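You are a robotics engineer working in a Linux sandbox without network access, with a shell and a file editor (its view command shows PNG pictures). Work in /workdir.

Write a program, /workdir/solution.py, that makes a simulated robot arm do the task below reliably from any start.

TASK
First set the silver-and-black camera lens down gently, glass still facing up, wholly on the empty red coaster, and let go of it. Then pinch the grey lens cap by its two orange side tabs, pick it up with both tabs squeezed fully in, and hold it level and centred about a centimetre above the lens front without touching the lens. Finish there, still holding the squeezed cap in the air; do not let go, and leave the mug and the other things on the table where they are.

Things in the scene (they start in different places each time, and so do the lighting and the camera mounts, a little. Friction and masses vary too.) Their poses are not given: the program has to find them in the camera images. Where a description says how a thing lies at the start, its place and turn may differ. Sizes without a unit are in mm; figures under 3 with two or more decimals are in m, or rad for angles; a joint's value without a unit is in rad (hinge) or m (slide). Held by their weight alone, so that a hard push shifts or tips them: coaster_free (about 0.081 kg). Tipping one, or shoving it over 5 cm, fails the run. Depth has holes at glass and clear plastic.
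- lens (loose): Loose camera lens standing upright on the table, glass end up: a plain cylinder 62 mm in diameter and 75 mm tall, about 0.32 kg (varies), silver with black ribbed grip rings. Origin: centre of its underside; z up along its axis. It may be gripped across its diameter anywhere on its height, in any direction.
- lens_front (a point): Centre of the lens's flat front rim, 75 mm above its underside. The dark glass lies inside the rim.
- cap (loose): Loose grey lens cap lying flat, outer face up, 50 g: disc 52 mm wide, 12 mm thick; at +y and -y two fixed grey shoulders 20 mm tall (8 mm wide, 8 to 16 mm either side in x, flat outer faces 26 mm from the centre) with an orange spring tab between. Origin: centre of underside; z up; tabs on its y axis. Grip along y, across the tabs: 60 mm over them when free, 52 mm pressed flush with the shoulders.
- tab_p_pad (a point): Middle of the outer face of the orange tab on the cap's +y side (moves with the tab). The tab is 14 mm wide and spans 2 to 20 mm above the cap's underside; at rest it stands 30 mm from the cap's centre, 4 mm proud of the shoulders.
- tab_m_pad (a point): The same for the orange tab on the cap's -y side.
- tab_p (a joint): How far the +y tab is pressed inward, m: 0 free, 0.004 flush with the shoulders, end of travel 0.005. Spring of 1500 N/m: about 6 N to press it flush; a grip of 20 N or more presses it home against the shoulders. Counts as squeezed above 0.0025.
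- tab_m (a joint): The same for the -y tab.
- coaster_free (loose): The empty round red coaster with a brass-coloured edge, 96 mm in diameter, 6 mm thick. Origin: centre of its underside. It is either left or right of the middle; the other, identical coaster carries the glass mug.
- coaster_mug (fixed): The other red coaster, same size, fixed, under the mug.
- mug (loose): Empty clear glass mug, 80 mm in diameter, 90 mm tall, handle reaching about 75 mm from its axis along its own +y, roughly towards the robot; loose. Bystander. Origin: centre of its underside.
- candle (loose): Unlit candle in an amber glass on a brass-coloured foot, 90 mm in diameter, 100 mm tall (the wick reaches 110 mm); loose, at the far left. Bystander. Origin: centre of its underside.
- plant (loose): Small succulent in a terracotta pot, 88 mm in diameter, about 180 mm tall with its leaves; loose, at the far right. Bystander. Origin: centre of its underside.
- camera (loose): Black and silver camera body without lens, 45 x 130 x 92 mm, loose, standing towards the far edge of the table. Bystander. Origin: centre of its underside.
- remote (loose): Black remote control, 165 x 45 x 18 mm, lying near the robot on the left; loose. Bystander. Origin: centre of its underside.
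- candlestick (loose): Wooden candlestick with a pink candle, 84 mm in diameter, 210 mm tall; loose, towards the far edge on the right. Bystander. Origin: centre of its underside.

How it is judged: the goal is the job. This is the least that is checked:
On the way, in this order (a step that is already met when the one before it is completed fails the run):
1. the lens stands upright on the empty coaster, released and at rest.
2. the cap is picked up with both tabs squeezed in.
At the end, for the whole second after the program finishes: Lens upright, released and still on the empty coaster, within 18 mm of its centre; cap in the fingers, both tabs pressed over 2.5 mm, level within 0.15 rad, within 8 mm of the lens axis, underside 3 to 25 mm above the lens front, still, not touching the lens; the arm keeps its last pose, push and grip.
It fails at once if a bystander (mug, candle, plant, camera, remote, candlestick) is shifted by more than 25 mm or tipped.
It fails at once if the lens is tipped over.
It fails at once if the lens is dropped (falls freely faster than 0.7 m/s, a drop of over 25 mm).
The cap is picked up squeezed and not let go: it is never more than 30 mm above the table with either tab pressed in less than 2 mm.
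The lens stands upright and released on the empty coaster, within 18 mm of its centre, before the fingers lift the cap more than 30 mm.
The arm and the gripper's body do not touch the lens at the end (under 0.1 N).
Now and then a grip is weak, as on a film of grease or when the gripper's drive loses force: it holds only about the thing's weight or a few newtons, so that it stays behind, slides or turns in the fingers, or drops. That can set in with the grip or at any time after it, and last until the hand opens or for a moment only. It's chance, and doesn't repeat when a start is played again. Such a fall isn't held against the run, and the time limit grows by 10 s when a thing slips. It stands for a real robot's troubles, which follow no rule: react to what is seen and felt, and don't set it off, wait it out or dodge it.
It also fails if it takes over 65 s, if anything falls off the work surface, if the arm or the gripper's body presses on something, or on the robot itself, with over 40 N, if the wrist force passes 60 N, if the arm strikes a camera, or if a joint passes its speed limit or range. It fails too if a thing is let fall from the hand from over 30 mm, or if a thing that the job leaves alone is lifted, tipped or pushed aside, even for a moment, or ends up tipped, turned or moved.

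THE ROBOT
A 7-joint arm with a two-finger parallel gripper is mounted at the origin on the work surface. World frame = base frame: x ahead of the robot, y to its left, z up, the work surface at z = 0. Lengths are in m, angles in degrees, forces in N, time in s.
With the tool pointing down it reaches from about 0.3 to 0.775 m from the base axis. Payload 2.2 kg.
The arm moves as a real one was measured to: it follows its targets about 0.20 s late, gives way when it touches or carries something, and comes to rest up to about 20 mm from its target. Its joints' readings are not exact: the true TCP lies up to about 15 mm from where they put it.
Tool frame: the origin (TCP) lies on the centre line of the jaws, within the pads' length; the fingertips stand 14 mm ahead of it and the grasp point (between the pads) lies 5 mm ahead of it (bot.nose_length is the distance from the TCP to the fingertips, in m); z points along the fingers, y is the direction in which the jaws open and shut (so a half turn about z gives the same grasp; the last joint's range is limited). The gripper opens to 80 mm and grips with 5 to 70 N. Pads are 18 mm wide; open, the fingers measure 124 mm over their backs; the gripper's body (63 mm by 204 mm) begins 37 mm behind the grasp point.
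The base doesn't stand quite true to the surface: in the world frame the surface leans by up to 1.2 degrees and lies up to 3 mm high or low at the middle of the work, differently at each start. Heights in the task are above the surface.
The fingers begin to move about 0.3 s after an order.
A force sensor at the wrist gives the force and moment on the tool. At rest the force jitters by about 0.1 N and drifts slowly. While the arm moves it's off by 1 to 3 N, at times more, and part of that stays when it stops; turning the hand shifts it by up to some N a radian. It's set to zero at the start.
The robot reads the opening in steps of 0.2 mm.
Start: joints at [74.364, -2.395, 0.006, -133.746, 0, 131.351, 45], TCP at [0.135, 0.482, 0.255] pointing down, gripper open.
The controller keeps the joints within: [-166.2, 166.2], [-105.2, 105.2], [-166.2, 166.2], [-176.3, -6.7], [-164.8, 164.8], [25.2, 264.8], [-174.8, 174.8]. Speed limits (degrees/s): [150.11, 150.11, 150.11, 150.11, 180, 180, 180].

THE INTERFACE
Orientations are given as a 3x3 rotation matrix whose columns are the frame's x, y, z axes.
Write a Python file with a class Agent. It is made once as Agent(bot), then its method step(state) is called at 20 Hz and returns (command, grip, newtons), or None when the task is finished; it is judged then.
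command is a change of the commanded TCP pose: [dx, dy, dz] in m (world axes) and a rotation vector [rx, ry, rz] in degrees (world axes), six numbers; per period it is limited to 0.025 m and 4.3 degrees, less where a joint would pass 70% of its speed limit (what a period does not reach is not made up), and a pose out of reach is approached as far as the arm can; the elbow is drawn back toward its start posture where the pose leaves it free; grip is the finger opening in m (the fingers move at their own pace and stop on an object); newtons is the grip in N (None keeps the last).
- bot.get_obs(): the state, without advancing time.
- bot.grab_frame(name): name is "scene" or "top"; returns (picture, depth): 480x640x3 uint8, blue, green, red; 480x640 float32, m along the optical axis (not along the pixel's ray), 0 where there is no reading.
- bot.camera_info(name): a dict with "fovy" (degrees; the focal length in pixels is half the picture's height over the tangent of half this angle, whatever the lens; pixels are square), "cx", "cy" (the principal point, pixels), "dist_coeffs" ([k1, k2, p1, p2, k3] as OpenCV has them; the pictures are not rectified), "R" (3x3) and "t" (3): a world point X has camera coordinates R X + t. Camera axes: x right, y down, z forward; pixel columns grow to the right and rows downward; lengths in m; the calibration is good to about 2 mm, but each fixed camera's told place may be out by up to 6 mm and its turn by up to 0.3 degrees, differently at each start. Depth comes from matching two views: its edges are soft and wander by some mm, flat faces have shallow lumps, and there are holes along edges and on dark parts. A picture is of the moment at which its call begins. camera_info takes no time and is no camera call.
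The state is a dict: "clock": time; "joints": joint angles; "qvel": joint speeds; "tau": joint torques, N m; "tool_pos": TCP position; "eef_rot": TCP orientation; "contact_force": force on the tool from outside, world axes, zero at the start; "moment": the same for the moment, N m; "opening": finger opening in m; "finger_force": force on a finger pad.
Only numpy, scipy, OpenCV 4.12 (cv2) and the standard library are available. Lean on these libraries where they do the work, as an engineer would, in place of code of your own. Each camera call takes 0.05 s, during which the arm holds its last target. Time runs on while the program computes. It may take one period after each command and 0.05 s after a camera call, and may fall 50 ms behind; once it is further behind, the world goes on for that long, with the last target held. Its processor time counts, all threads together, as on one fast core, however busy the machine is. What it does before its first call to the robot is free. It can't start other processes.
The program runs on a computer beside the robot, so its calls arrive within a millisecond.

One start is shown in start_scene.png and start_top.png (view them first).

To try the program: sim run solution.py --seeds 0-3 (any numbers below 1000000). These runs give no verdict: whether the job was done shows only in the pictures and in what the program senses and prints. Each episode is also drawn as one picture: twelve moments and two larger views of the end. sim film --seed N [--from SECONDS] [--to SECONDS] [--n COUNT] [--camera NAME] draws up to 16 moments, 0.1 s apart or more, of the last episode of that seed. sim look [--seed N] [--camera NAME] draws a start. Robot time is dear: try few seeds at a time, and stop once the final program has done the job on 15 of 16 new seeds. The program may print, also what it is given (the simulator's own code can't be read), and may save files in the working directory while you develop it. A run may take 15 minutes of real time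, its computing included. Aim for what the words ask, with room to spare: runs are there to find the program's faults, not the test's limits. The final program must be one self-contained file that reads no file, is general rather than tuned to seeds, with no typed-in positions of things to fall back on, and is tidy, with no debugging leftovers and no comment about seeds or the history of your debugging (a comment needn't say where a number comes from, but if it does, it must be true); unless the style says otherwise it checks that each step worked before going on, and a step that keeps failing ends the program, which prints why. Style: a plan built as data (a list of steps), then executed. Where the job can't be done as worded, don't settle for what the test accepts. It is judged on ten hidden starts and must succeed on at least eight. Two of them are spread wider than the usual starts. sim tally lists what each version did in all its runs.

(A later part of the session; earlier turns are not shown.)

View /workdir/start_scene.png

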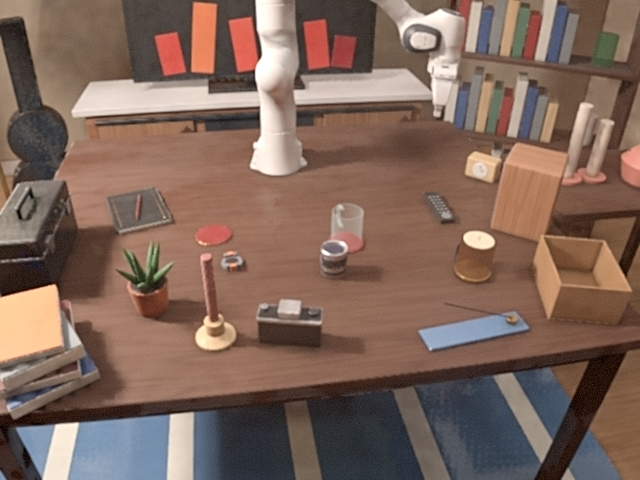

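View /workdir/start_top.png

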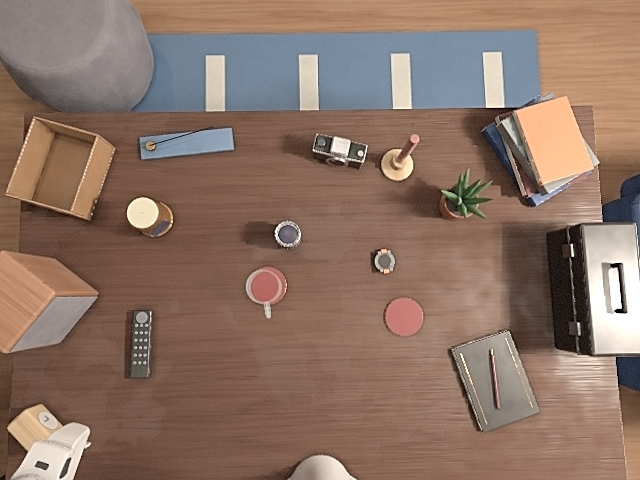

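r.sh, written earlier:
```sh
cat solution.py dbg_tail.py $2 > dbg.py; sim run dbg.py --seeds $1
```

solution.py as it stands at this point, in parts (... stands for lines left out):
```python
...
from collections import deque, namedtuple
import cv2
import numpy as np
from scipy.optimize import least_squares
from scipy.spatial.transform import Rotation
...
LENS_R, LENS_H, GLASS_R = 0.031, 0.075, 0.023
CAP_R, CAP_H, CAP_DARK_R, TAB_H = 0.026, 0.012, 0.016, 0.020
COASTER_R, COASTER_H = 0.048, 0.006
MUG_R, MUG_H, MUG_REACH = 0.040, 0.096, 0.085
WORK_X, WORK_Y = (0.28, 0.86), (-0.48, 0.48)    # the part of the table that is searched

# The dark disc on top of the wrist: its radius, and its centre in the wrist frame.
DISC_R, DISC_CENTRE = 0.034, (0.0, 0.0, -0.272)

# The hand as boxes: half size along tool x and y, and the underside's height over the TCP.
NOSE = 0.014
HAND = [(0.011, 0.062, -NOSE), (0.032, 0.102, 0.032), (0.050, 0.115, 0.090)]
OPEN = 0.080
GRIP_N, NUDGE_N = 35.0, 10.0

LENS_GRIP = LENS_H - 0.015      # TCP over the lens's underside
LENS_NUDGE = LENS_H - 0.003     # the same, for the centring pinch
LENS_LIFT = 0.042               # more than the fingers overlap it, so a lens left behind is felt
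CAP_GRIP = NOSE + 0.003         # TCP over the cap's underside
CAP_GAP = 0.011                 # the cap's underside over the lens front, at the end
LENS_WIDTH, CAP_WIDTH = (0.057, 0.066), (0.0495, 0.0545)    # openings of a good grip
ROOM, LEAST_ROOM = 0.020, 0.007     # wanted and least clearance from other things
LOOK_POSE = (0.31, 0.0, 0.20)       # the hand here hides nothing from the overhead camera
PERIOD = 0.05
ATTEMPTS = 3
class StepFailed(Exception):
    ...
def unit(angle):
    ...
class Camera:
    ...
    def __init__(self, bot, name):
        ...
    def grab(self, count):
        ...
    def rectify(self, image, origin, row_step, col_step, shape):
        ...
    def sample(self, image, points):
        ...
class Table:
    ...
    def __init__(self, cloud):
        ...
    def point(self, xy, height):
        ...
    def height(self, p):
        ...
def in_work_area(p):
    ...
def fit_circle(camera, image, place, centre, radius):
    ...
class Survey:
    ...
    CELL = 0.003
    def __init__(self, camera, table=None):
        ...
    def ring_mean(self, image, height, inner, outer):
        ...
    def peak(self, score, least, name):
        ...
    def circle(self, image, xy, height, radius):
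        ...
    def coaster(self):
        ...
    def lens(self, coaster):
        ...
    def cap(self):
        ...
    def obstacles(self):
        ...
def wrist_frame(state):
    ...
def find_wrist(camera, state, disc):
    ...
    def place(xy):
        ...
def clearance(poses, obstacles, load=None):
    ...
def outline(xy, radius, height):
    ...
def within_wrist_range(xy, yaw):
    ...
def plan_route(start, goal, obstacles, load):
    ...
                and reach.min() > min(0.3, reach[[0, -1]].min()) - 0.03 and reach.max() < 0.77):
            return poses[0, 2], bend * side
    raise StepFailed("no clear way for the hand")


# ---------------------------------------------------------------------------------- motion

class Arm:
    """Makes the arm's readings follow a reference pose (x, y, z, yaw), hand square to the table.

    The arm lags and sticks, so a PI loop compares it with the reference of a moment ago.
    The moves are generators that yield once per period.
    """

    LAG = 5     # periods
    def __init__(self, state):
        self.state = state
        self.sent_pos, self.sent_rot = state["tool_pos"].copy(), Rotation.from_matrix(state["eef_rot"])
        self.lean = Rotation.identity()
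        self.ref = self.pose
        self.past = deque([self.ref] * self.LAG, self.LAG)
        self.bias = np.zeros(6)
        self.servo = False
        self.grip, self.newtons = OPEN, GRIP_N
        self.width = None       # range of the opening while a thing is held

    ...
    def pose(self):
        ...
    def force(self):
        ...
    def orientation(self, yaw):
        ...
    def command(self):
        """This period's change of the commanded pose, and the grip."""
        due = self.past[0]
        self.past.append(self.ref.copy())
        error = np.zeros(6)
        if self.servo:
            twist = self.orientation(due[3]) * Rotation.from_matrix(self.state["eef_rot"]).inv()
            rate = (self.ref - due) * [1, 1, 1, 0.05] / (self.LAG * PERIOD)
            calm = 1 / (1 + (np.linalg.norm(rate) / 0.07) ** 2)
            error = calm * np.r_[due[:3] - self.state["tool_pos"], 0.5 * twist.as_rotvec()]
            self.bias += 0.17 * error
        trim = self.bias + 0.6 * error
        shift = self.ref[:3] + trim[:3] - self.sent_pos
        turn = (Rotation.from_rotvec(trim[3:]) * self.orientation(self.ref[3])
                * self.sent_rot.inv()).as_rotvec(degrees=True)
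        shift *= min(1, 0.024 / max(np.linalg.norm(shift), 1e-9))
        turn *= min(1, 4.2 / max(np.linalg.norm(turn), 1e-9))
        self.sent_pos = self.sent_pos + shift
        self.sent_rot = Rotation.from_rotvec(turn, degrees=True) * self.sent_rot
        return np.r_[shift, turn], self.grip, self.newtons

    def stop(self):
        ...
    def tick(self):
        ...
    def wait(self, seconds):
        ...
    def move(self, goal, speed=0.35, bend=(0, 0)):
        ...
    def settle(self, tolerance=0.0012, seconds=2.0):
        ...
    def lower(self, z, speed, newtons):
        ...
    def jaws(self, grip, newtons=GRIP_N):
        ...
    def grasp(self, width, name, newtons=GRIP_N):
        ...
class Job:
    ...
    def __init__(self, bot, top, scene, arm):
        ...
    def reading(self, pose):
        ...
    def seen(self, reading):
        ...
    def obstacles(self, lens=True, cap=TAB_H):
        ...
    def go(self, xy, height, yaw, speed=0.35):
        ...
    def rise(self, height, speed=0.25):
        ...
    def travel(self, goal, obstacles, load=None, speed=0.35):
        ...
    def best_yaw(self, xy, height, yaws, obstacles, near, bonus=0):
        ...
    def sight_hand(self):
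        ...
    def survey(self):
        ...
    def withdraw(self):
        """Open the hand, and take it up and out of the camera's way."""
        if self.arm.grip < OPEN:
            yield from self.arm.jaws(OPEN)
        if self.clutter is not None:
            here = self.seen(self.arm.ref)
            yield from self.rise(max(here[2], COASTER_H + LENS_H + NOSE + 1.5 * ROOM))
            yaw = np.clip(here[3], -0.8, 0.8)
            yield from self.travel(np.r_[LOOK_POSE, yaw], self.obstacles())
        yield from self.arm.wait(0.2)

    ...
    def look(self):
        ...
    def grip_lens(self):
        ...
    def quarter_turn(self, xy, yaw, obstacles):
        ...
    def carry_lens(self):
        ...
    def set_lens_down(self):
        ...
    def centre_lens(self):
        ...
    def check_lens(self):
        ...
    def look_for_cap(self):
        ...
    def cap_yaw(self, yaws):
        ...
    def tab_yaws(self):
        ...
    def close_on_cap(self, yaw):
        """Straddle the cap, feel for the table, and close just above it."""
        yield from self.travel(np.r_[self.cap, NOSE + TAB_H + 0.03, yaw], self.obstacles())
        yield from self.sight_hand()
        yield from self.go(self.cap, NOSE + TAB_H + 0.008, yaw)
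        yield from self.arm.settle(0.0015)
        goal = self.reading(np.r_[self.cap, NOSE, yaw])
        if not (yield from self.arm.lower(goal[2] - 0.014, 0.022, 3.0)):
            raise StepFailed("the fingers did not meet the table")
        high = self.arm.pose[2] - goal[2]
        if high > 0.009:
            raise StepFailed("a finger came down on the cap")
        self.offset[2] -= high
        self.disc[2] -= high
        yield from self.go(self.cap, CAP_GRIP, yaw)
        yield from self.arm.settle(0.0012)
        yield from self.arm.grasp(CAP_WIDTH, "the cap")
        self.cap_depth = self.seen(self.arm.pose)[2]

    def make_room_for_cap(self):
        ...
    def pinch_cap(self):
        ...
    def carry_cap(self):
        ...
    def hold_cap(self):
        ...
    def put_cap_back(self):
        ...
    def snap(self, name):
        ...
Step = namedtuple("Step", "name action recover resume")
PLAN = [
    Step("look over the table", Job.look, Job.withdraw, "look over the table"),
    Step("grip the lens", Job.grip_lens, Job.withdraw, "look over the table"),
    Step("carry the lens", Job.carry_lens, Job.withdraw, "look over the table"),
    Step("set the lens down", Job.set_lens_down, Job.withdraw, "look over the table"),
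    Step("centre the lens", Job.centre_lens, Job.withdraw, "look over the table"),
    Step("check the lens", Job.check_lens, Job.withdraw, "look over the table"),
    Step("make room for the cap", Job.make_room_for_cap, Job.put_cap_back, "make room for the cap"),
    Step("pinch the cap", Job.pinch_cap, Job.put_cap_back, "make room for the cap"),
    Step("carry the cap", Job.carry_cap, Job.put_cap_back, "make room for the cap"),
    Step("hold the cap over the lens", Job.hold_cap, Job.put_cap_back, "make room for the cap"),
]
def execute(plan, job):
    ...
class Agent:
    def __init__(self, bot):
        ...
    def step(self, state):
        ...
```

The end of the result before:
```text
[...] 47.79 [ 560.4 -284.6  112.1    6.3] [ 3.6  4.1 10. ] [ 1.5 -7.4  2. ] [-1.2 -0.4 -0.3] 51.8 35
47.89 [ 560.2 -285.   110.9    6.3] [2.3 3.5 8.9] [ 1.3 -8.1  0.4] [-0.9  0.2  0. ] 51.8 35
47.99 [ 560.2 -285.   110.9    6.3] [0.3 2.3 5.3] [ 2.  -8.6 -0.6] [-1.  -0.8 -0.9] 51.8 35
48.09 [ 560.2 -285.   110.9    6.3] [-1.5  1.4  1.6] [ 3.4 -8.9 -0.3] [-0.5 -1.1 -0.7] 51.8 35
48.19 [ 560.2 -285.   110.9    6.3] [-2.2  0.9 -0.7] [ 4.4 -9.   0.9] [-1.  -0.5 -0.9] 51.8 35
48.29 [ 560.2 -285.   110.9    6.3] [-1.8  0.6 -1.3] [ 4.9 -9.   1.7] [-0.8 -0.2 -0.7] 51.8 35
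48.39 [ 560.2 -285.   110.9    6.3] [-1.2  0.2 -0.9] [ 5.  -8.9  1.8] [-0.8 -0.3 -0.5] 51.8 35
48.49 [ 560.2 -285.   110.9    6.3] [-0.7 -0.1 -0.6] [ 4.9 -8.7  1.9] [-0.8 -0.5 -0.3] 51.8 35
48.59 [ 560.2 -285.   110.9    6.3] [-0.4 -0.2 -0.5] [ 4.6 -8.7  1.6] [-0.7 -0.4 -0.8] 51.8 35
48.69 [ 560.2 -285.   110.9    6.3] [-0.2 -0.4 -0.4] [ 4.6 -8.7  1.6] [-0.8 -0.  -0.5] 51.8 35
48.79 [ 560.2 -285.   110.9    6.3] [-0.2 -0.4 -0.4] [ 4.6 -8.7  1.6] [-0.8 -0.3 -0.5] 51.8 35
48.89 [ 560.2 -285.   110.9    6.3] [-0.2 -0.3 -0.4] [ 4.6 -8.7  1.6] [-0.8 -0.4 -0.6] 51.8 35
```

```bash
cd /workdir; cat > fr.py <<'E'
import pickle,numpy as np
from scipy.spatial.transform import Rotation as Ro
np.set_printoptions(precision=3,suppress=True,linewidth=170)
DH=[(0,.333,0),(0,0,-90),(0,.316,90),(.0825,0,90),(-.0825,.384,-90),(0,0,90),(.088,0,90)]
def jac(q,p):
    T=np.eye(4);J=[]
    for (a,d,al),t in zip(DH,np.radians(q)):
        al=np.radians(al);ca,sa,c,s=np.cos(al),np.sin(al),np.cos(t),np.sin(t)
        T=T@np.array([[c,-s,0,a],[s*ca,c*ca,-sa,-sa*d],[s*sa,c*sa,ca,ca*d],[0,0,0,1]])
        J.append(np.r_[np.cross(T[:3,2],p-T[:3,3]),T[:3,2]])
    return np.array(J).T
for name,L in(('s3',pickle.load(open('log.pkl','rb'))),('s1',pickle.load(open('data/e10.pkl','rb'))['log'][:190])):
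    D=[];V=[];T=[]
    for a,b,c in zip(L,L[1:],L[2:]):
        st=b[0];e=np.r_[a[1]-st['tool_pos'],Ro.from_matrix(a[2]@st['eef_rot'].T).as_rotvec()]
        D.append(np.degrees(np.linalg.pinv(jac(st['joints'],st['tool_pos']))@e));V.append((c[0]['joints']-a[0]['joints'])/(c[0]['clock']-a[0]['clock']));T.append(st['tau'])
    D,V,T=map(np.array,(D,V,T))
    for j in range(7):
        m=(abs(V[:,j])>.4)&(abs(V[:,j])<25)
        A=np.c_[V[m,j],np.sign(V[m,j]),np.ones(m.sum())];c=np.linalg.lstsq(A,D[m,j],rcond=None)[0]
        print(name,j+1,m.sum(),(V[m,j]>0).sum(),c,(A@c-D[m,j]).std().round(3))
    if name=='s3':
        for d,v in zip(D[60::4],V[60::4]): print(d[[0,1,3,5]],v[[0,1,3,5]])
E
python3 fr.py; cat > sn.py <<'E'
import pickle,numpy as np,cv2,sys
from solution import *
class B:
    def __init__(s,i): s.i=i
    def camera_info(s,n): return s.i[n]
T=[]
for n in sys.argv[1:]:
    r=pickle.load(open(f'data/r{n}.pkl','rb'));c=Camera(B(r['info']),'scene');col=[]
    for k in('above','final'):
        s=r['snaps'][k];p=s['st']['tool_pos']+s['offset'];uv=c.K@(c.R@p+c.t);x,y=(uv[:2]/uv[2]).astype(int)
        im=np.mean([f[0] for f in s['scene']],0).astype('u1')
        col.append(cv2.resize(im[y-20:y+50,x-30:x+30],None,fx=7,fy=7,interpolation=cv2.INTER_CUBIC))
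    T.append(np.vstack(col))
cv2.imwrite('a.png',np.hstack(T))
E
python3 sn.py 16423
```

View /workdir/a.png

```text
s3 1 193 0 [ 0.134 -0.219  0.219] 0.425
s3 2 132 78 [ 0.243  0.85  -0.799] 0.649
s3 3 194 157 [ 0.113  0.456 -0.865] 0.205
s3 4 107 48 [0.264 0.652 0.209] 0.603
s3 5 86 16 [0.179 0.95  0.064] 0.116
s3 6 86 63 [0.195 1.166 0.005] 0.404
s3 7 94 94 [0.352 0.358 0.358] 0.373
[0.079 0.273 1.001 0.301] [-6.063  0.005  0.163 -0.006]
[0.087 0.393 1.198 0.24 ] [-5.542  0.006  0.251 -0.003]
[0.079 0.688 1.524 0.108] [-5.458  0.108  1.155 -0.005]
[ 0.101  0.875  1.686 -0.027] [-5.136  1.08   1.832 -0.01 ]
[ 0.121  0.891  1.751 -0.164] [-4.733  1.628  2.136 -0.011]
[ 0.14   0.858  1.785 -0.307] [-4.416  1.659  2.196 -0.001]
[ 0.191  0.672  1.582 -0.375] [-4.094  1.531  2.052 -0.001]
[ 0.241  0.44   1.327 -0.368] [-3.632  0.484  0.545  0.002]
[ 0.273  0.222  1.045 -0.288] [-3.283  0.003  0.042  0.005]
[ 0.303 -0.126  0.571 -0.133] [-2.86  -0.     0.001 -0.004]
[ 0.31  -0.468  0.098  0.019] [-2.612  0.002 -0.005 -0.006]
[ 0.317 -0.811 -0.374  0.169] [-2.417  0.008 -0.095 -0.002]
[ 0.326 -1.15  -0.743  0.317] [-2.211 -0.007 -0.904  0.004]
[ 0.307 -1.327 -0.779  0.392] [-2.048  0.001 -0.928  0.004]
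[ 0.286 -1.337 -0.686  0.392] [-2.077  0.007 -0.062 -0.007]
[ 0.367 -1.312 -0.641  0.381] [-1.939  0.011  0.001 -0.02 ]
[ 0.444 -1.254 -0.547  0.355] [-1.062 -0.005 -0.003 -0.008]
[ 0.424 -1.193 -0.449  0.324] [-0.713  0.002  0.002  0.   ]
[ 0.413 -1.13  -0.348  0.295] [-0.698  0.002  0.004  0.01 ]
[ 0.416 -1.064 -0.248  0.263] [-0.557 -0.006  0.007 -0.   ]
[ 0.338 -1.031 -0.194  0.246] [-0.476 -0.01   0.008 -0.003]
[ 0.26  -1.034 -0.193  0.245] [-1.028 -0.002  0.     0.004]
[ 0.2   -1.07  -0.245  0.261] [-1.198  0.001 -0.011 -0.007]
[ 0.114 -1.142 -0.348  0.291] [-1.622  0.005 -0.007  0.002]
[ 0.084 -1.212 -0.447  0.321] [-1.732  0.003  0.002 -0.002]
[ 0.05  -1.281 -0.544  0.351] [-1.613 -0.001 -0.001  0.006]
[ 0.009 -1.348 -0.641  0.381] [-1.58   0.006 -0.007 -0.002]
[ 0.048 -1.381 -0.688  0.395] [-1.514  0.012  0.011  0.008]
[ 0.107 -1.382 -0.687  0.396] [-0.866  0.013 -0.    -0.007]
[ 0.101 -1.531 -0.667  0.228] [-0.637 -0.02  -0.006 -0.009]
[ 0.102 -1.818 -0.627 -0.106] [-0.68  -0.292  0.01   0.01 ]
[ 0.108 -1.952 -0.579 -0.444] [-0.645 -1.203  0.009 -0.013]
[ 0.109 -1.97  -0.525 -0.784] [-0.582 -1.35  -0.006 -0.013]
[ 0.109 -2.    -0.469 -1.125] [-0.544 -1.229 -0.003 -0.03 ]
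[ 0.106 -1.881 -0.433 -1.171] [-0.515 -1.34  -0.004 -1.086]
[ 0.106 -1.7   -0.426 -1.034] [-0.489 -0.339  0.006 -0.265]
[ 0.107 -1.543 -0.451 -0.849] [-0.443 -0.01  -0.014 -0.002]
[ 0.106 -1.254 -0.488 -0.511] [-0.421 -0.008 -0.3   -0.003]
[ 0.106 -0.967 -0.42  -0.173] [-0.412 -0.016 -0.76  -0.005]
[ 0.106 -0.68  -0.316  0.165] [-0.365 -0.012 -0.749  0.006]
[ 0.106 -0.39  -0.218  0.502] [-0.339  0.012 -0.718 -0.005]
[ 0.108 -0.249 -0.1    0.671] [-0.326  0.074 -0.604  0.001]
[ 0.111 -0.269 -0.045  0.67 ] [-0.273  0.048 -0.037  0.009]
[ 0.107  0.217 -0.12   1.236] [-0.271  0.215 -0.076 -0.005]
[ 0.106  0.876 -0.197  2.225] [-0.274  3.395 -0.68   3.057]
[ 0.111  0.952 -0.149  2.363] [-0.235  5.451 -0.601  5.691]
[ 0.113  0.887 -0.135  2.329] [-0.19   5.422 -0.28   5.594]
[ 0.112  0.891 -0.129  2.329] [-0.192  5.197 -0.196  5.432]
[ 0.109  0.924 -0.108  2.336] [-0.179  5.279 -0.104  5.418]
[ 0.103  0.956 -0.079  2.334] [-0.164  5.375 -0.01   5.41 ]
[ 0.095  0.993 -0.028  2.317] [-0.159  5.425 -0.007  5.427]
[ 0.106  0.031 -0.015  1.395] [-0.132  3.197  0.01   2.693]
[ 0.11  -0.202 -0.017  1.184] [-0.116  0.015  0.002  0.211]
[ 0.113 -0.203 -0.016  1.161] [-0.101 -0.011  0.003  0.023]
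[ 0.161 -2.446 -0.159 -0.957] [-0.043 -0.865 -0.007  0.005]
[ 0.188 -3.814 -0.208 -2.978] [-0.031 -7.8    0.003 -4.154]
[ 0.182 -3.823 -0.05  -3.472] [ -0.109 -11.636   0.052 -10.932]
[ 0.156 -2.969  0.179 -2.926] [ -0.143 -10.981   0.419 -11.229]
[ 0.129 -1.248  0.247 -1.426] [-0.117 -4.018  0.001 -3.407]
[ 0.128 -1.042  0.252 -1.202] [-0.116 -0.002 -0.    -0.377]
s1 1 162 0 [ 0.141 -0.04   0.04 ] 0.392
s1 2 69 47 [ 0.214  1.332 -0.913] 0.547
s1 3 157 105 [ 0.152  0.316 -0.493] 0.395
s1 4 62 32 [ 0.272  0.779 -0.03 ] 0.552
s1 5 81 19 [0.186 0.871 0.176] 0.248
s1 6 51 51 [0.183 0.512 0.512] 0.507
s1 7 88 46 [0.218 1.057 0.083] 0.763
```

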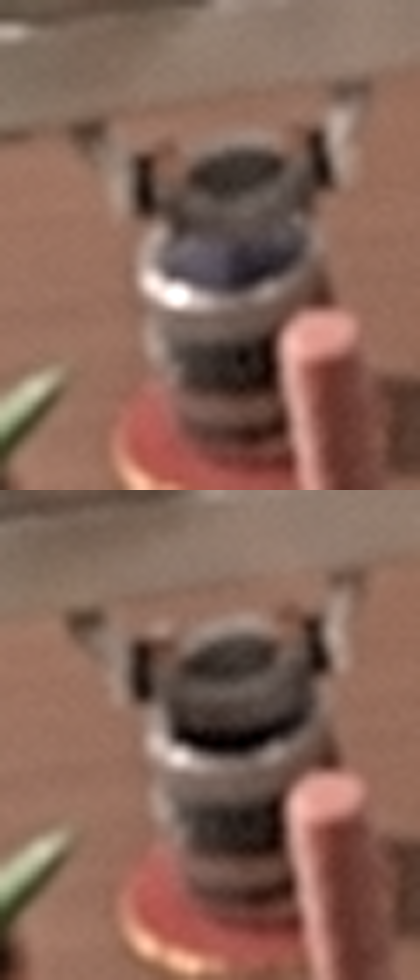

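```bash
cd /workdir; cat > fr2.py <<'E'
exec(open('fr.py').read().split('for name')[0])
from scipy.optimize import least_squares
R=[]
for L in(pickle.load(open('log.pkl','rb')),pickle.load(open('data/e10.pkl','rb'))['log'][:190]):
    for z,a,b,c in zip(L,L[1:],L[2:],L[3:]):
        st=b[0];e=np.r_[a[1]-st['tool_pos'],Ro.from_matrix(a[2]@st['eef_rot'].T).as_rotvec()]
        J=jac(st['joints'],st['tool_pos']);Jf=jac(st['joints'],st['tool_pos']-.0986*st['eef_rot'][:,2])
        v=np.radians(c[0]['joints']-a[0]['joints'])/(c[0]['clock']-a[0]['clock'])
        R.append((np.linalg.pinv(J)@e,v,Jf,J))
D,V,JF,J=map(np.array,zip(*R))
Kq=np.array([40,30,50,25,35,25,10.])
for JJ in (JF,J):
 for kx,kr in((0,0),(200,15),(400,15),(750,15),(1200,15)):
  Kx=np.array([kx]*3+[kr]*3);K=np.diag(Kq)+np.einsum('nij,i,nik->njk',JJ,Kx,JJ)
  T=np.einsum('njk,nk->nj',K,D);KV=np.einsum('njk,nk->nj',K,V);o=[]
  for j in(1,3,4,5,6):
    m=(abs(V[:,j])>.008)&(abs(V).max(1)<.3)
    A=np.c_[V[m,j],KV[m,j],np.sign(V[m,j]),np.ones(m.sum())];c=np.linalg.lstsq(A,T[m,j],rcond=None)[0];o.append((j+1,c[2:].round(2).tolist(),round((A@c-T[m,j]).std()/c[2],2).item()))
  print(kx,o)
E
python3 fr2.py
```

```text
0 [(2, [0.63, -0.47], 0.51), (4, [0.27, 0.03], 0.93), (5, [0.7, 0.2], 0.13), (6, [0.46, 0.02], 0.39), (7, [0.17, -0.02], 0.59)]
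200 [(2, [0.99, -1.43], 0.56), (4, [0.44, 0.98], 0.44), (5, [0.78, 0.19], 0.14), (6, [0.59, 0.36], 0.15), (7, [0.39, -0.13], 0.58)]
400 [(2, [1.36, -2.17], 0.6), (4, [0.67, 1.58], 0.39), (5, [0.76, 0.17], 0.14), (6, [0.63, 0.47], 0.08), (7, [0.39, -0.13], 0.58)]
750 [(2, [2.03, -3.46], 0.65), (4, [1.05, 2.63], 0.38), (5, [0.74, 0.15], 0.14), (6, [0.7, 0.67], 0.1), (7, [0.39, -0.13], 0.58)]
1200 [(2, [2.88, -5.12], 0.68), (4, [1.54, 3.98], 0.39), (5, [0.71, 0.11], 0.14), (6, [0.79, 0.92], 0.21), (7, [0.39, -0.13], 0.58)]
0 [(2, [0.63, -0.47], 0.51), (4, [0.27, 0.03], 0.93), (5, [0.7, 0.2], 0.13), (6, [0.46, 0.02], 0.39), (7, [0.17, -0.02], 0.59)]
200 [(2, [0.89, -1.48], 0.63), (4, [0.51, 1.18], 0.46), (5, [0.84, 0.26], 0.13), (6, [0.72, 0.41], 0.14), (7, [0.39, -0.13], 0.58)]
400 [(2, [1.17, -2.28], 0.72), (4, [0.81, 1.96], 0.41), (5, [0.89, 0.32], 0.12), (6, [0.87, 0.58], 0.11), (7, [0.39, -0.13], 0.58)]
750 [(2, [1.67, -3.67], 0.81), (4, [1.33, 3.32], 0.39), (5, [0.98, 0.42], 0.11), (6, [1.12, 0.87], 0.14), (7, [0.39, -0.13], 0.58)]
1200 [(2, [2.3, -5.47], 0.88), (4, [2.0, 5.09], 0.39), (5, [1.09, 0.55], 0.11), (6, [1.44, 1.26], 0.18), (7, [0.39, -0.13], 0.58)]
```

```bash
cd /workdir; cat >> fr2.py <<'E'
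print()
Kx=np.array([400]*3+[15]*3);K=np.diag(Kq)+np.einsum('nij,i,nik->njk',JF,Kx,JF)
T=np.einsum('njk,nk->nj',K,D-.2*V)
for t,v in zip(T[60:300:5],V[60:300:5]): print(t.round(2),np.degrees(v).round(1))
E
python3 fr2.py | tail -49
```

```text

[ 0.97 -1.26 -0.99  2.43  0.14  0.87  0.23] [-5.9 -0.   5.8  0.2  0.   0.   0.4]
[ 0.83 -0.97 -1.03  2.59 -0.03  0.81  0.23] [-5.5 -0.   5.4  0.7 -0.  -0.   0.1]
[ 0.91 -0.62 -0.85  2.39 -0.18  0.63  0.22] [-5.3  0.8  4.9  1.7 -0.   0.   0. ]
[ 0.83 -0.82 -0.85  2.47 -0.3   0.56  0.22] [-4.7  1.6  4.5  2.1 -0.  -0.  -0. ]
[ 0.79 -0.86 -0.81  2.46 -0.43  0.46  0.21] [-4.3  1.6  4.1  2.2  0.  -0.  -0. ]
[ 0.81 -1.04 -0.75  2.29 -0.5   0.41  0.25] [-3.9  1.   3.7  1.2 -0.5 -0.   0.1]
[ 0.75 -1.07 -0.72  2.3  -0.48  0.44  0.25] [-3.4  0.   3.4  0.1 -0.9  0.   0.6]
[ 0.69 -1.29 -0.68  1.67 -0.49  0.42  0.24] [-2.9 -0.   3.1  0.  -1.1 -0.   1.1]
[ 0.63 -1.48 -0.66  1.02 -0.5   0.39  0.24] [-2.6  0.   2.8 -0.  -1.   0.   1. ]
[ 0.63 -1.89 -0.59  0.71 -0.52  0.45  0.24] [-2.3 -0.   2.5 -0.5 -0.9  0.   0.9]
[ 0.56 -2.61 -0.6   1.03 -0.53  0.67  0.24] [-2.1  0.   2.3 -1.  -0.8  0.   0.8]
[ 0.56 -2.56 -0.54  0.93 -0.54  0.64  0.25] [-2.1  0.   2.1 -0.1 -0.5 -0.   0.4]
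[ 0.86 -2.56 -0.21  1.01 -0.56  0.65  0.26] [-1.8  0.   2.1 -0.  -0.5 -0.   0.7]
[ 0.4  -2.54 -0.57  1.14 -0.55  0.66  0.25] [-0.8  0.   2.3  0.  -0.5  0.   1.8]
[ 0.36 -2.54 -0.54  1.31 -0.56  0.68  0.25] [-0.7 -0.   2.  -0.  -0.5 -0.   1.6]
[ 0.38 -2.52 -0.47  1.46 -0.56  0.69  0.25] [-0.6 -0.   1.8  0.  -0.4 -0.   1.6]
[ 0.07 -2.52 -0.7   1.53 -0.56  0.7   0.24] [-0.5 -0.   1.5 -0.  -0.4  0.   1.2]
[ 0.47 -2.54 -0.28  1.54 -0.58  0.7   0.25] [-1.2  0.   1.  -0.  -0.3 -0.   0.1]
[ 0.35 -2.56 -0.35  1.38 -0.58  0.69  0.16] [-1.5 -0.   0.5  0.  -0.4  0.  -0. ]
[ 0.53 -2.6  -0.11  1.25 -0.6   0.68  0.03] [-1.7  0.   0.4  0.  -0.4 -0.  -0. ]
[ 0.46 -2.63 -0.1   1.1  -0.61  0.67 -0.08] [-1.6 -0.   0.4 -0.  -0.4  0.  -0. ]
[ 0.44 -2.65 -0.06  0.96 -0.62  0.66 -0.2 ] [-1.6 -0.   0.4 -0.  -0.3 -0.  -0. ]
[ 0.51 -2.66  0.04  0.96 -0.63  0.66 -0.19] [-1.  -0.   0.7  0.  -0.2 -0.  -0. ]
[ 0.25 -2.98 -0.18  1.16 -0.64  0.63 -0.16] [-0.6 -0.   0.8 -0.  -0.1 -0.   0. ]
[ 0.3  -3.43 -0.13  1.39 -0.65  0.47 -0.14] [-0.7 -0.5  0.6  0.  -0.2 -0.  -0. ]
[ 0.29 -3.11 -0.14  1.11 -0.66  0.12 -0.12] [-0.6 -1.3  0.6  0.  -0.2  0.   0. ]
[ 0.26 -3.08 -0.15  1.05 -0.68 -0.15 -0.11] [-0.6 -1.3  0.6  0.  -0.1 -0.   0. ]
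[ 0.24 -2.89 -0.14  1.02 -0.68 -0.12 -0.1 ] [-0.5 -1.3  0.5 -0.  -0.1 -1.1  0. ]
[ 0.24 -2.99 -0.12  1.08 -0.68 -0.13 -0.09] [-0.5 -0.1  0.5  0.  -0.1 -0.1 -0. ]
[ 0.25 -2.42 -0.1   0.74 -0.67 -0.06 -0.09] [-0.5  0.   0.4 -0.  -0.1  0.  -0. ]
[ 0.24 -2.04 -0.08  0.86 -0.66  0.2  -0.09] [-0.4 -0.   0.4 -0.7 -0.  -0.  -0. ]
[ 0.25 -1.59 -0.07  0.9  -0.65  0.43 -0.09] [-0.4 -0.   0.4 -0.7 -0.   0.   0. ]
[ 0.25 -1.11 -0.05  0.89 -0.64  0.65 -0.09] [-0.3  0.   0.3 -0.7 -0.  -0.  -0. ]
[ 0.26 -1.14 -0.03  1.01 -0.64  0.73 -0.09] [-0.3  0.1  0.3 -0.3 -0.1  0.   0. ]
[ 0.25 -0.52 -0.02  0.57 -0.63  0.75 -0.09] [-0.3  0.   0.3 -0.  -0.   0.   0. ]
[ 0.27 -0.37  0.02  0.73 -0.59  1.17 -0.11] [-0.3  3.4  0.3 -0.7  0.   3.1  0. ]
[ 0.28 -1.14  0.02  1.13 -0.54  1.08 -0.11] [-0.2  5.6  0.3 -0.5  0.   5.8 -0. ]
[ 0.28 -1.08  0.03  1.03 -0.5   1.06 -0.12] [-0.2  5.3  0.2 -0.2  0.   5.5 -0. ]
[ 0.27 -1.01  0.03  0.99 -0.45  1.06 -0.13] [-0.2  5.3  0.2 -0.2 -0.   5.4  0. ]
[ 0.26 -0.99  0.03  0.98 -0.41  1.06 -0.13] [-0.2  5.4  0.2 -0.  -0.   5.4 -0. ]
[ 0.25 -1.53  0.04  1.33 -0.38  1.02 -0.14] [-0.1  5.4  0.2  0.   0.   5.4 -0. ]
[ 0.24 -1.68  0.01  1.46 -0.39  1.1  -0.13] [-0.1  1.   0.1 -0.  -0.   0.9  0. ]
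[ 0.26 -1.28  0.02  1.22 -0.4   1.08 -0.13] [-0.1 -0.   0.1 -0.  -0.   0.   0. ]
[ 0.26 -5.21 -0.07  3.   -0.49  0.59 -0.11] [-0.  -0.9  0.1 -0.  -0.   0.  -0. ]
[ 0.22 -3.95 -0.18  1.83 -0.59 -0.31 -0.08] [-0.  -9.4  0.  -0.  -0.  -7.1  0. ]
[ 0.22 -2.83 -0.17  1.58 -0.66 -0.11 -0.06] [ -0.1 -11.6   0.    0.2  -0.1 -11.4  -0. ]
[ 0.21 -0.71 -0.08  0.63 -0.67 -0.13 -0.06] [-0.1 -6.3  0.1 -0.  -0.1 -5.4  0. ]
[ 0.22 -2.48 -0.06  1.67 -0.66 -0.09 -0.06] [-0.1 -0.   0.1 -0.  -0.1 -0.4  0. ]
```

```bash
cd /workdir; python3 - <<'E'
s=open('solution.py').read()
s=s.replace("(0.0, 0.0, -0.272)","(0.0, 0.0, -0.278)")
s=s.replace('''class Arm:
    """Makes''','''class Friction:
    """Feed-forward for the joints' dry friction: how far the target must lead for the arm to move."""

    # Each link's length, offset and twist (modified Denavit-Hartenberg).
    LINKS = [(0, 0.333, 0), (0, 0, -90), (0, 0.316, 90), (0.0825, 0, 90), (-0.0825, 0.384, -90),
             (0, 0, 90), (0.088, 0, 90)]
    FLANGE = 0.0986     # behind the TCP
    # The arm acts as springs at the joints and at the flange, against these torques (N m).
    JOINT_SPRINGS = np.diag([40.0, 30, 50, 25, 35, 25, 10])
    FLANGE_SPRINGS = np.diag([400.0] * 3 + [15] * 3)
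    TORQUES = np.array([0.25, 0.9, 0.2, 0.66, 0.45, 0.5, 0.15])
    REVERSAL = np.radians(0.1)      # joint travel over which the lead builds up

    def __init__(self):
        self.direction = np.zeros(7)

    def lead(self, state, step):
        """The lead (shift and turn), given the latest step of the wanted pose."""
        frame, axes, origins = np.eye(4), [], []
        for (a, d, twist), angle in zip(self.LINKS, np.radians(state["joints"])):
            ct, st = np.cos(np.radians(twist)), np.sin(np.radians(twist))
            c, s = np.cos(angle), np.sin(angle)
            frame = frame @ [[c, -s, 0, a], [s * ct, c * ct, -st, -st * d],
                             [s * st, c * st, ct, ct * d], [0, 0, 0, 1]]
            axes.append(frame[:3, 2])
            origins.append(frame[:3, 3])
        tcp, flange = (np.c_[np.cross(axes, p - np.array(origins)), axes].T for p in
                       (state["tool_pos"], state["tool_pos"] - self.FLANGE * axes[-1]))
        self.direction = np.clip(self.direction + np.linalg.pinv(tcp, 0.01) @ step / self.REVERSAL, -1, 1)
        stiffness = self.JOINT_SPRINGS + flange.T @ self.FLANGE_SPRINGS @ flange
        return tcp @ np.linalg.solve(stiffness, self.TORQUES * self.direction)


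class Arm:
    """Makes''')
s=s.replace('''        self.bias = np.zeros(6)
''','''        self.bias, self.wanted, self.friction = np.zeros(6), np.zeros(6), Friction()
''')
s=s.replace('''            self.bias += 0.17 * error
        trim = self.bias + 0.6 * error
''','''            self.bias += 0.12 * error
        trim = self.bias + 0.3 * error
        wanted = np.r_[self.ref[:3], 0, 0, self.ref[3]] + trim
        trim += self.friction.lead(self.state, (wanted - self.wanted) * self.servo)
        self.wanted = wanted
''')
s=s.replace("LENS_GRIP = LENS_H - 0.015 ","LENS_GRIP = LENS_H - 0.014 ")
s=s.replace("if high > 0.009:","if high > 0.011:")
s=s.replace("        yield from self.arm.wait(0.2)\n","        yield from self.arm.wait(0.4)\n")
open('solution.py','w').write(s)
E
bash r.sh 0-1
```

```text
seed 0: ran (27.62 s, 0.07 s of it while the program computed)
  peaks (forces smoothed over 0.04 s; joint_speed as a share of its limit): {'wrist_N': 4.05, 'joint_speed': 0.36}
  printed:
      0.1 look over the tabl at [134.1 479.2 241.4  74.4] off [0. 0. 0.] w 80.5 ff 0 F [ 0.  -0.1  0.1] lens [526.7 120.5] coaster [ 517.2 -334.2] cap [545.4 -91.3] 111
      6.4 grip the lens      at [526.8 120.8  60.1  -0.1] off [ 3.1 -0.7 -3.5] w 61.1 ff 35 F [ 0.4 -3.4  3.4] 
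     10.9 carry the lens     at [ 514.1 -327.1  102.5   -0.3] off [ 3.1 -0.7 -3.5] w 61.1 ff 35 F [ 2.5 -3.6 -2.8] 
    11.2 s, set the lens down: cannot make out the disc on the wrist
     14.6 look over the tabl at [307.   -3.  200.8  -0.1] off [ 3.1 -0.7 -3.5] w 80.0 ff 0 F [ 2.7 -3.1  0.3] lens [ 525.2 -335.4] coaster [ 512.2 -343.8] cap [545.3 -91.3] 111
    16.9 s, grip the lens: cannot make out the disc on the wrist
     19.2 look over the tabl at [307.4  -3.1 200.   -0.2] off [ 3.1 -0.7 -3.5] w 80.0 ff 0 F [ 2.4 -2.7  0.5] lens [ 525.2 -335.3] coaster [ 510.9 -343.3] cap [545.4 -91.3] 111
    21.6 s, grip the lens: cannot make out the disc on the wrist
     23.9 look over the tabl at [307.4  -3.1 200.   -0.2] off [ 3.1 -0.7 -3.5] w 80.0 ff 0 F [ 2.7 -2.9  0.5] lens [ 525.2 -335.4] coaster [ 512.2 -343.9] cap [545.4 -91.3] 111
    26.2 s, grip the lens: cannot make out the disc on the wrist
    Giving up: 'grip the lens' failed 3 times.
    rec 3735
seed 1: ran (41.82 s, 0.07 s of it while the program computed)
  peaks (forces smoothed over 0.04 s; joint_speed as a share of its limit): {'wrist_N': 7.64, 'joint_speed': 0.45}
  printed:
      0.1 look over the tabl at [134.1 479.2 243.5  74.4] off [0. 0. 0.] w 80.5 ff 0 F [ 0.2  0.  -0.1] lens [569.6  49.9] coaster [588.2 222.6] cap [ 569.8 -116. ] 29
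      6.3 grip the lens      at [569.9  48.3  60.   -0.1] off [-6.4  6.1 -5.9] w 61.0 ff 35 F [-5.  -0.7  3.2] 
      8.4 carry the lens     at [581.6 210.2 102.8   0.2] off [-6.4  6.1 -5.9] w 61.0 ff 35 F [-2.3  0.9 -2.8] 
     12.2 set the lens down  at [593.6 224.4  70.4  -0. ] off [-6.4  5.3 -5.6] w 80.0 ff 0 F [-2.7 -0.  -0.1] 
     18.2 centre the lens    at [305.8   2.4 201.   46.3] off [-6.6  5.7 -5.3] w 80.0 ff 0 F [-0.6 -0.4  0.4] 
     18.4 check the lens     at [301.4   2.  199.1  46.2] off [-12.    5.9  -5.3] w 80.0 ff 0 F [-0.9 -0.6 -0. ] lens [584.8 223.4] coaster [582.3 222. ] cap [ 569.7 -116.1] 29 DISC [   4.8    2.5 -278.1]
     29.2 make room for the  at [304.7  -2.2 200.7  45.9] off [-10.9  11.8 -10.4] w 80.0 ff 0 F [-1.5 -0.2 -0.1]  DISC [   4.8    2.5 -281.4]
     35.5 pinch the cap      at [603.1 -83.7  16.9  29.1] off [-11.   11.2 -11. ] w 51.9 ff 35 F [-1.8 -0.6 -0.1]  DISC [   4.8    2.5 -281.9]
     38.5 carry the cap      at [580.5 214.3 124.4 -18.2] off [-11.   11.2 -11. ] w 51.9 ff 35 F [-2.3  1.5 -0.5] 
     40.4 hold the cap over  at [585.1 223.6 108.1 -20.4] off [-11.2   5.8  -9.5] w 51.9 ff 35 F [-3.3  0.6 -0.2] 
    Done: the lens is on the coaster and the squeezed cap is held above it.
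    rec 18841
seed 0 drawn, picture: /workdir/pics/film_16_0.png
seed 1 drawn, picture: /workdir/pics/film_16_1.png
2 run
```

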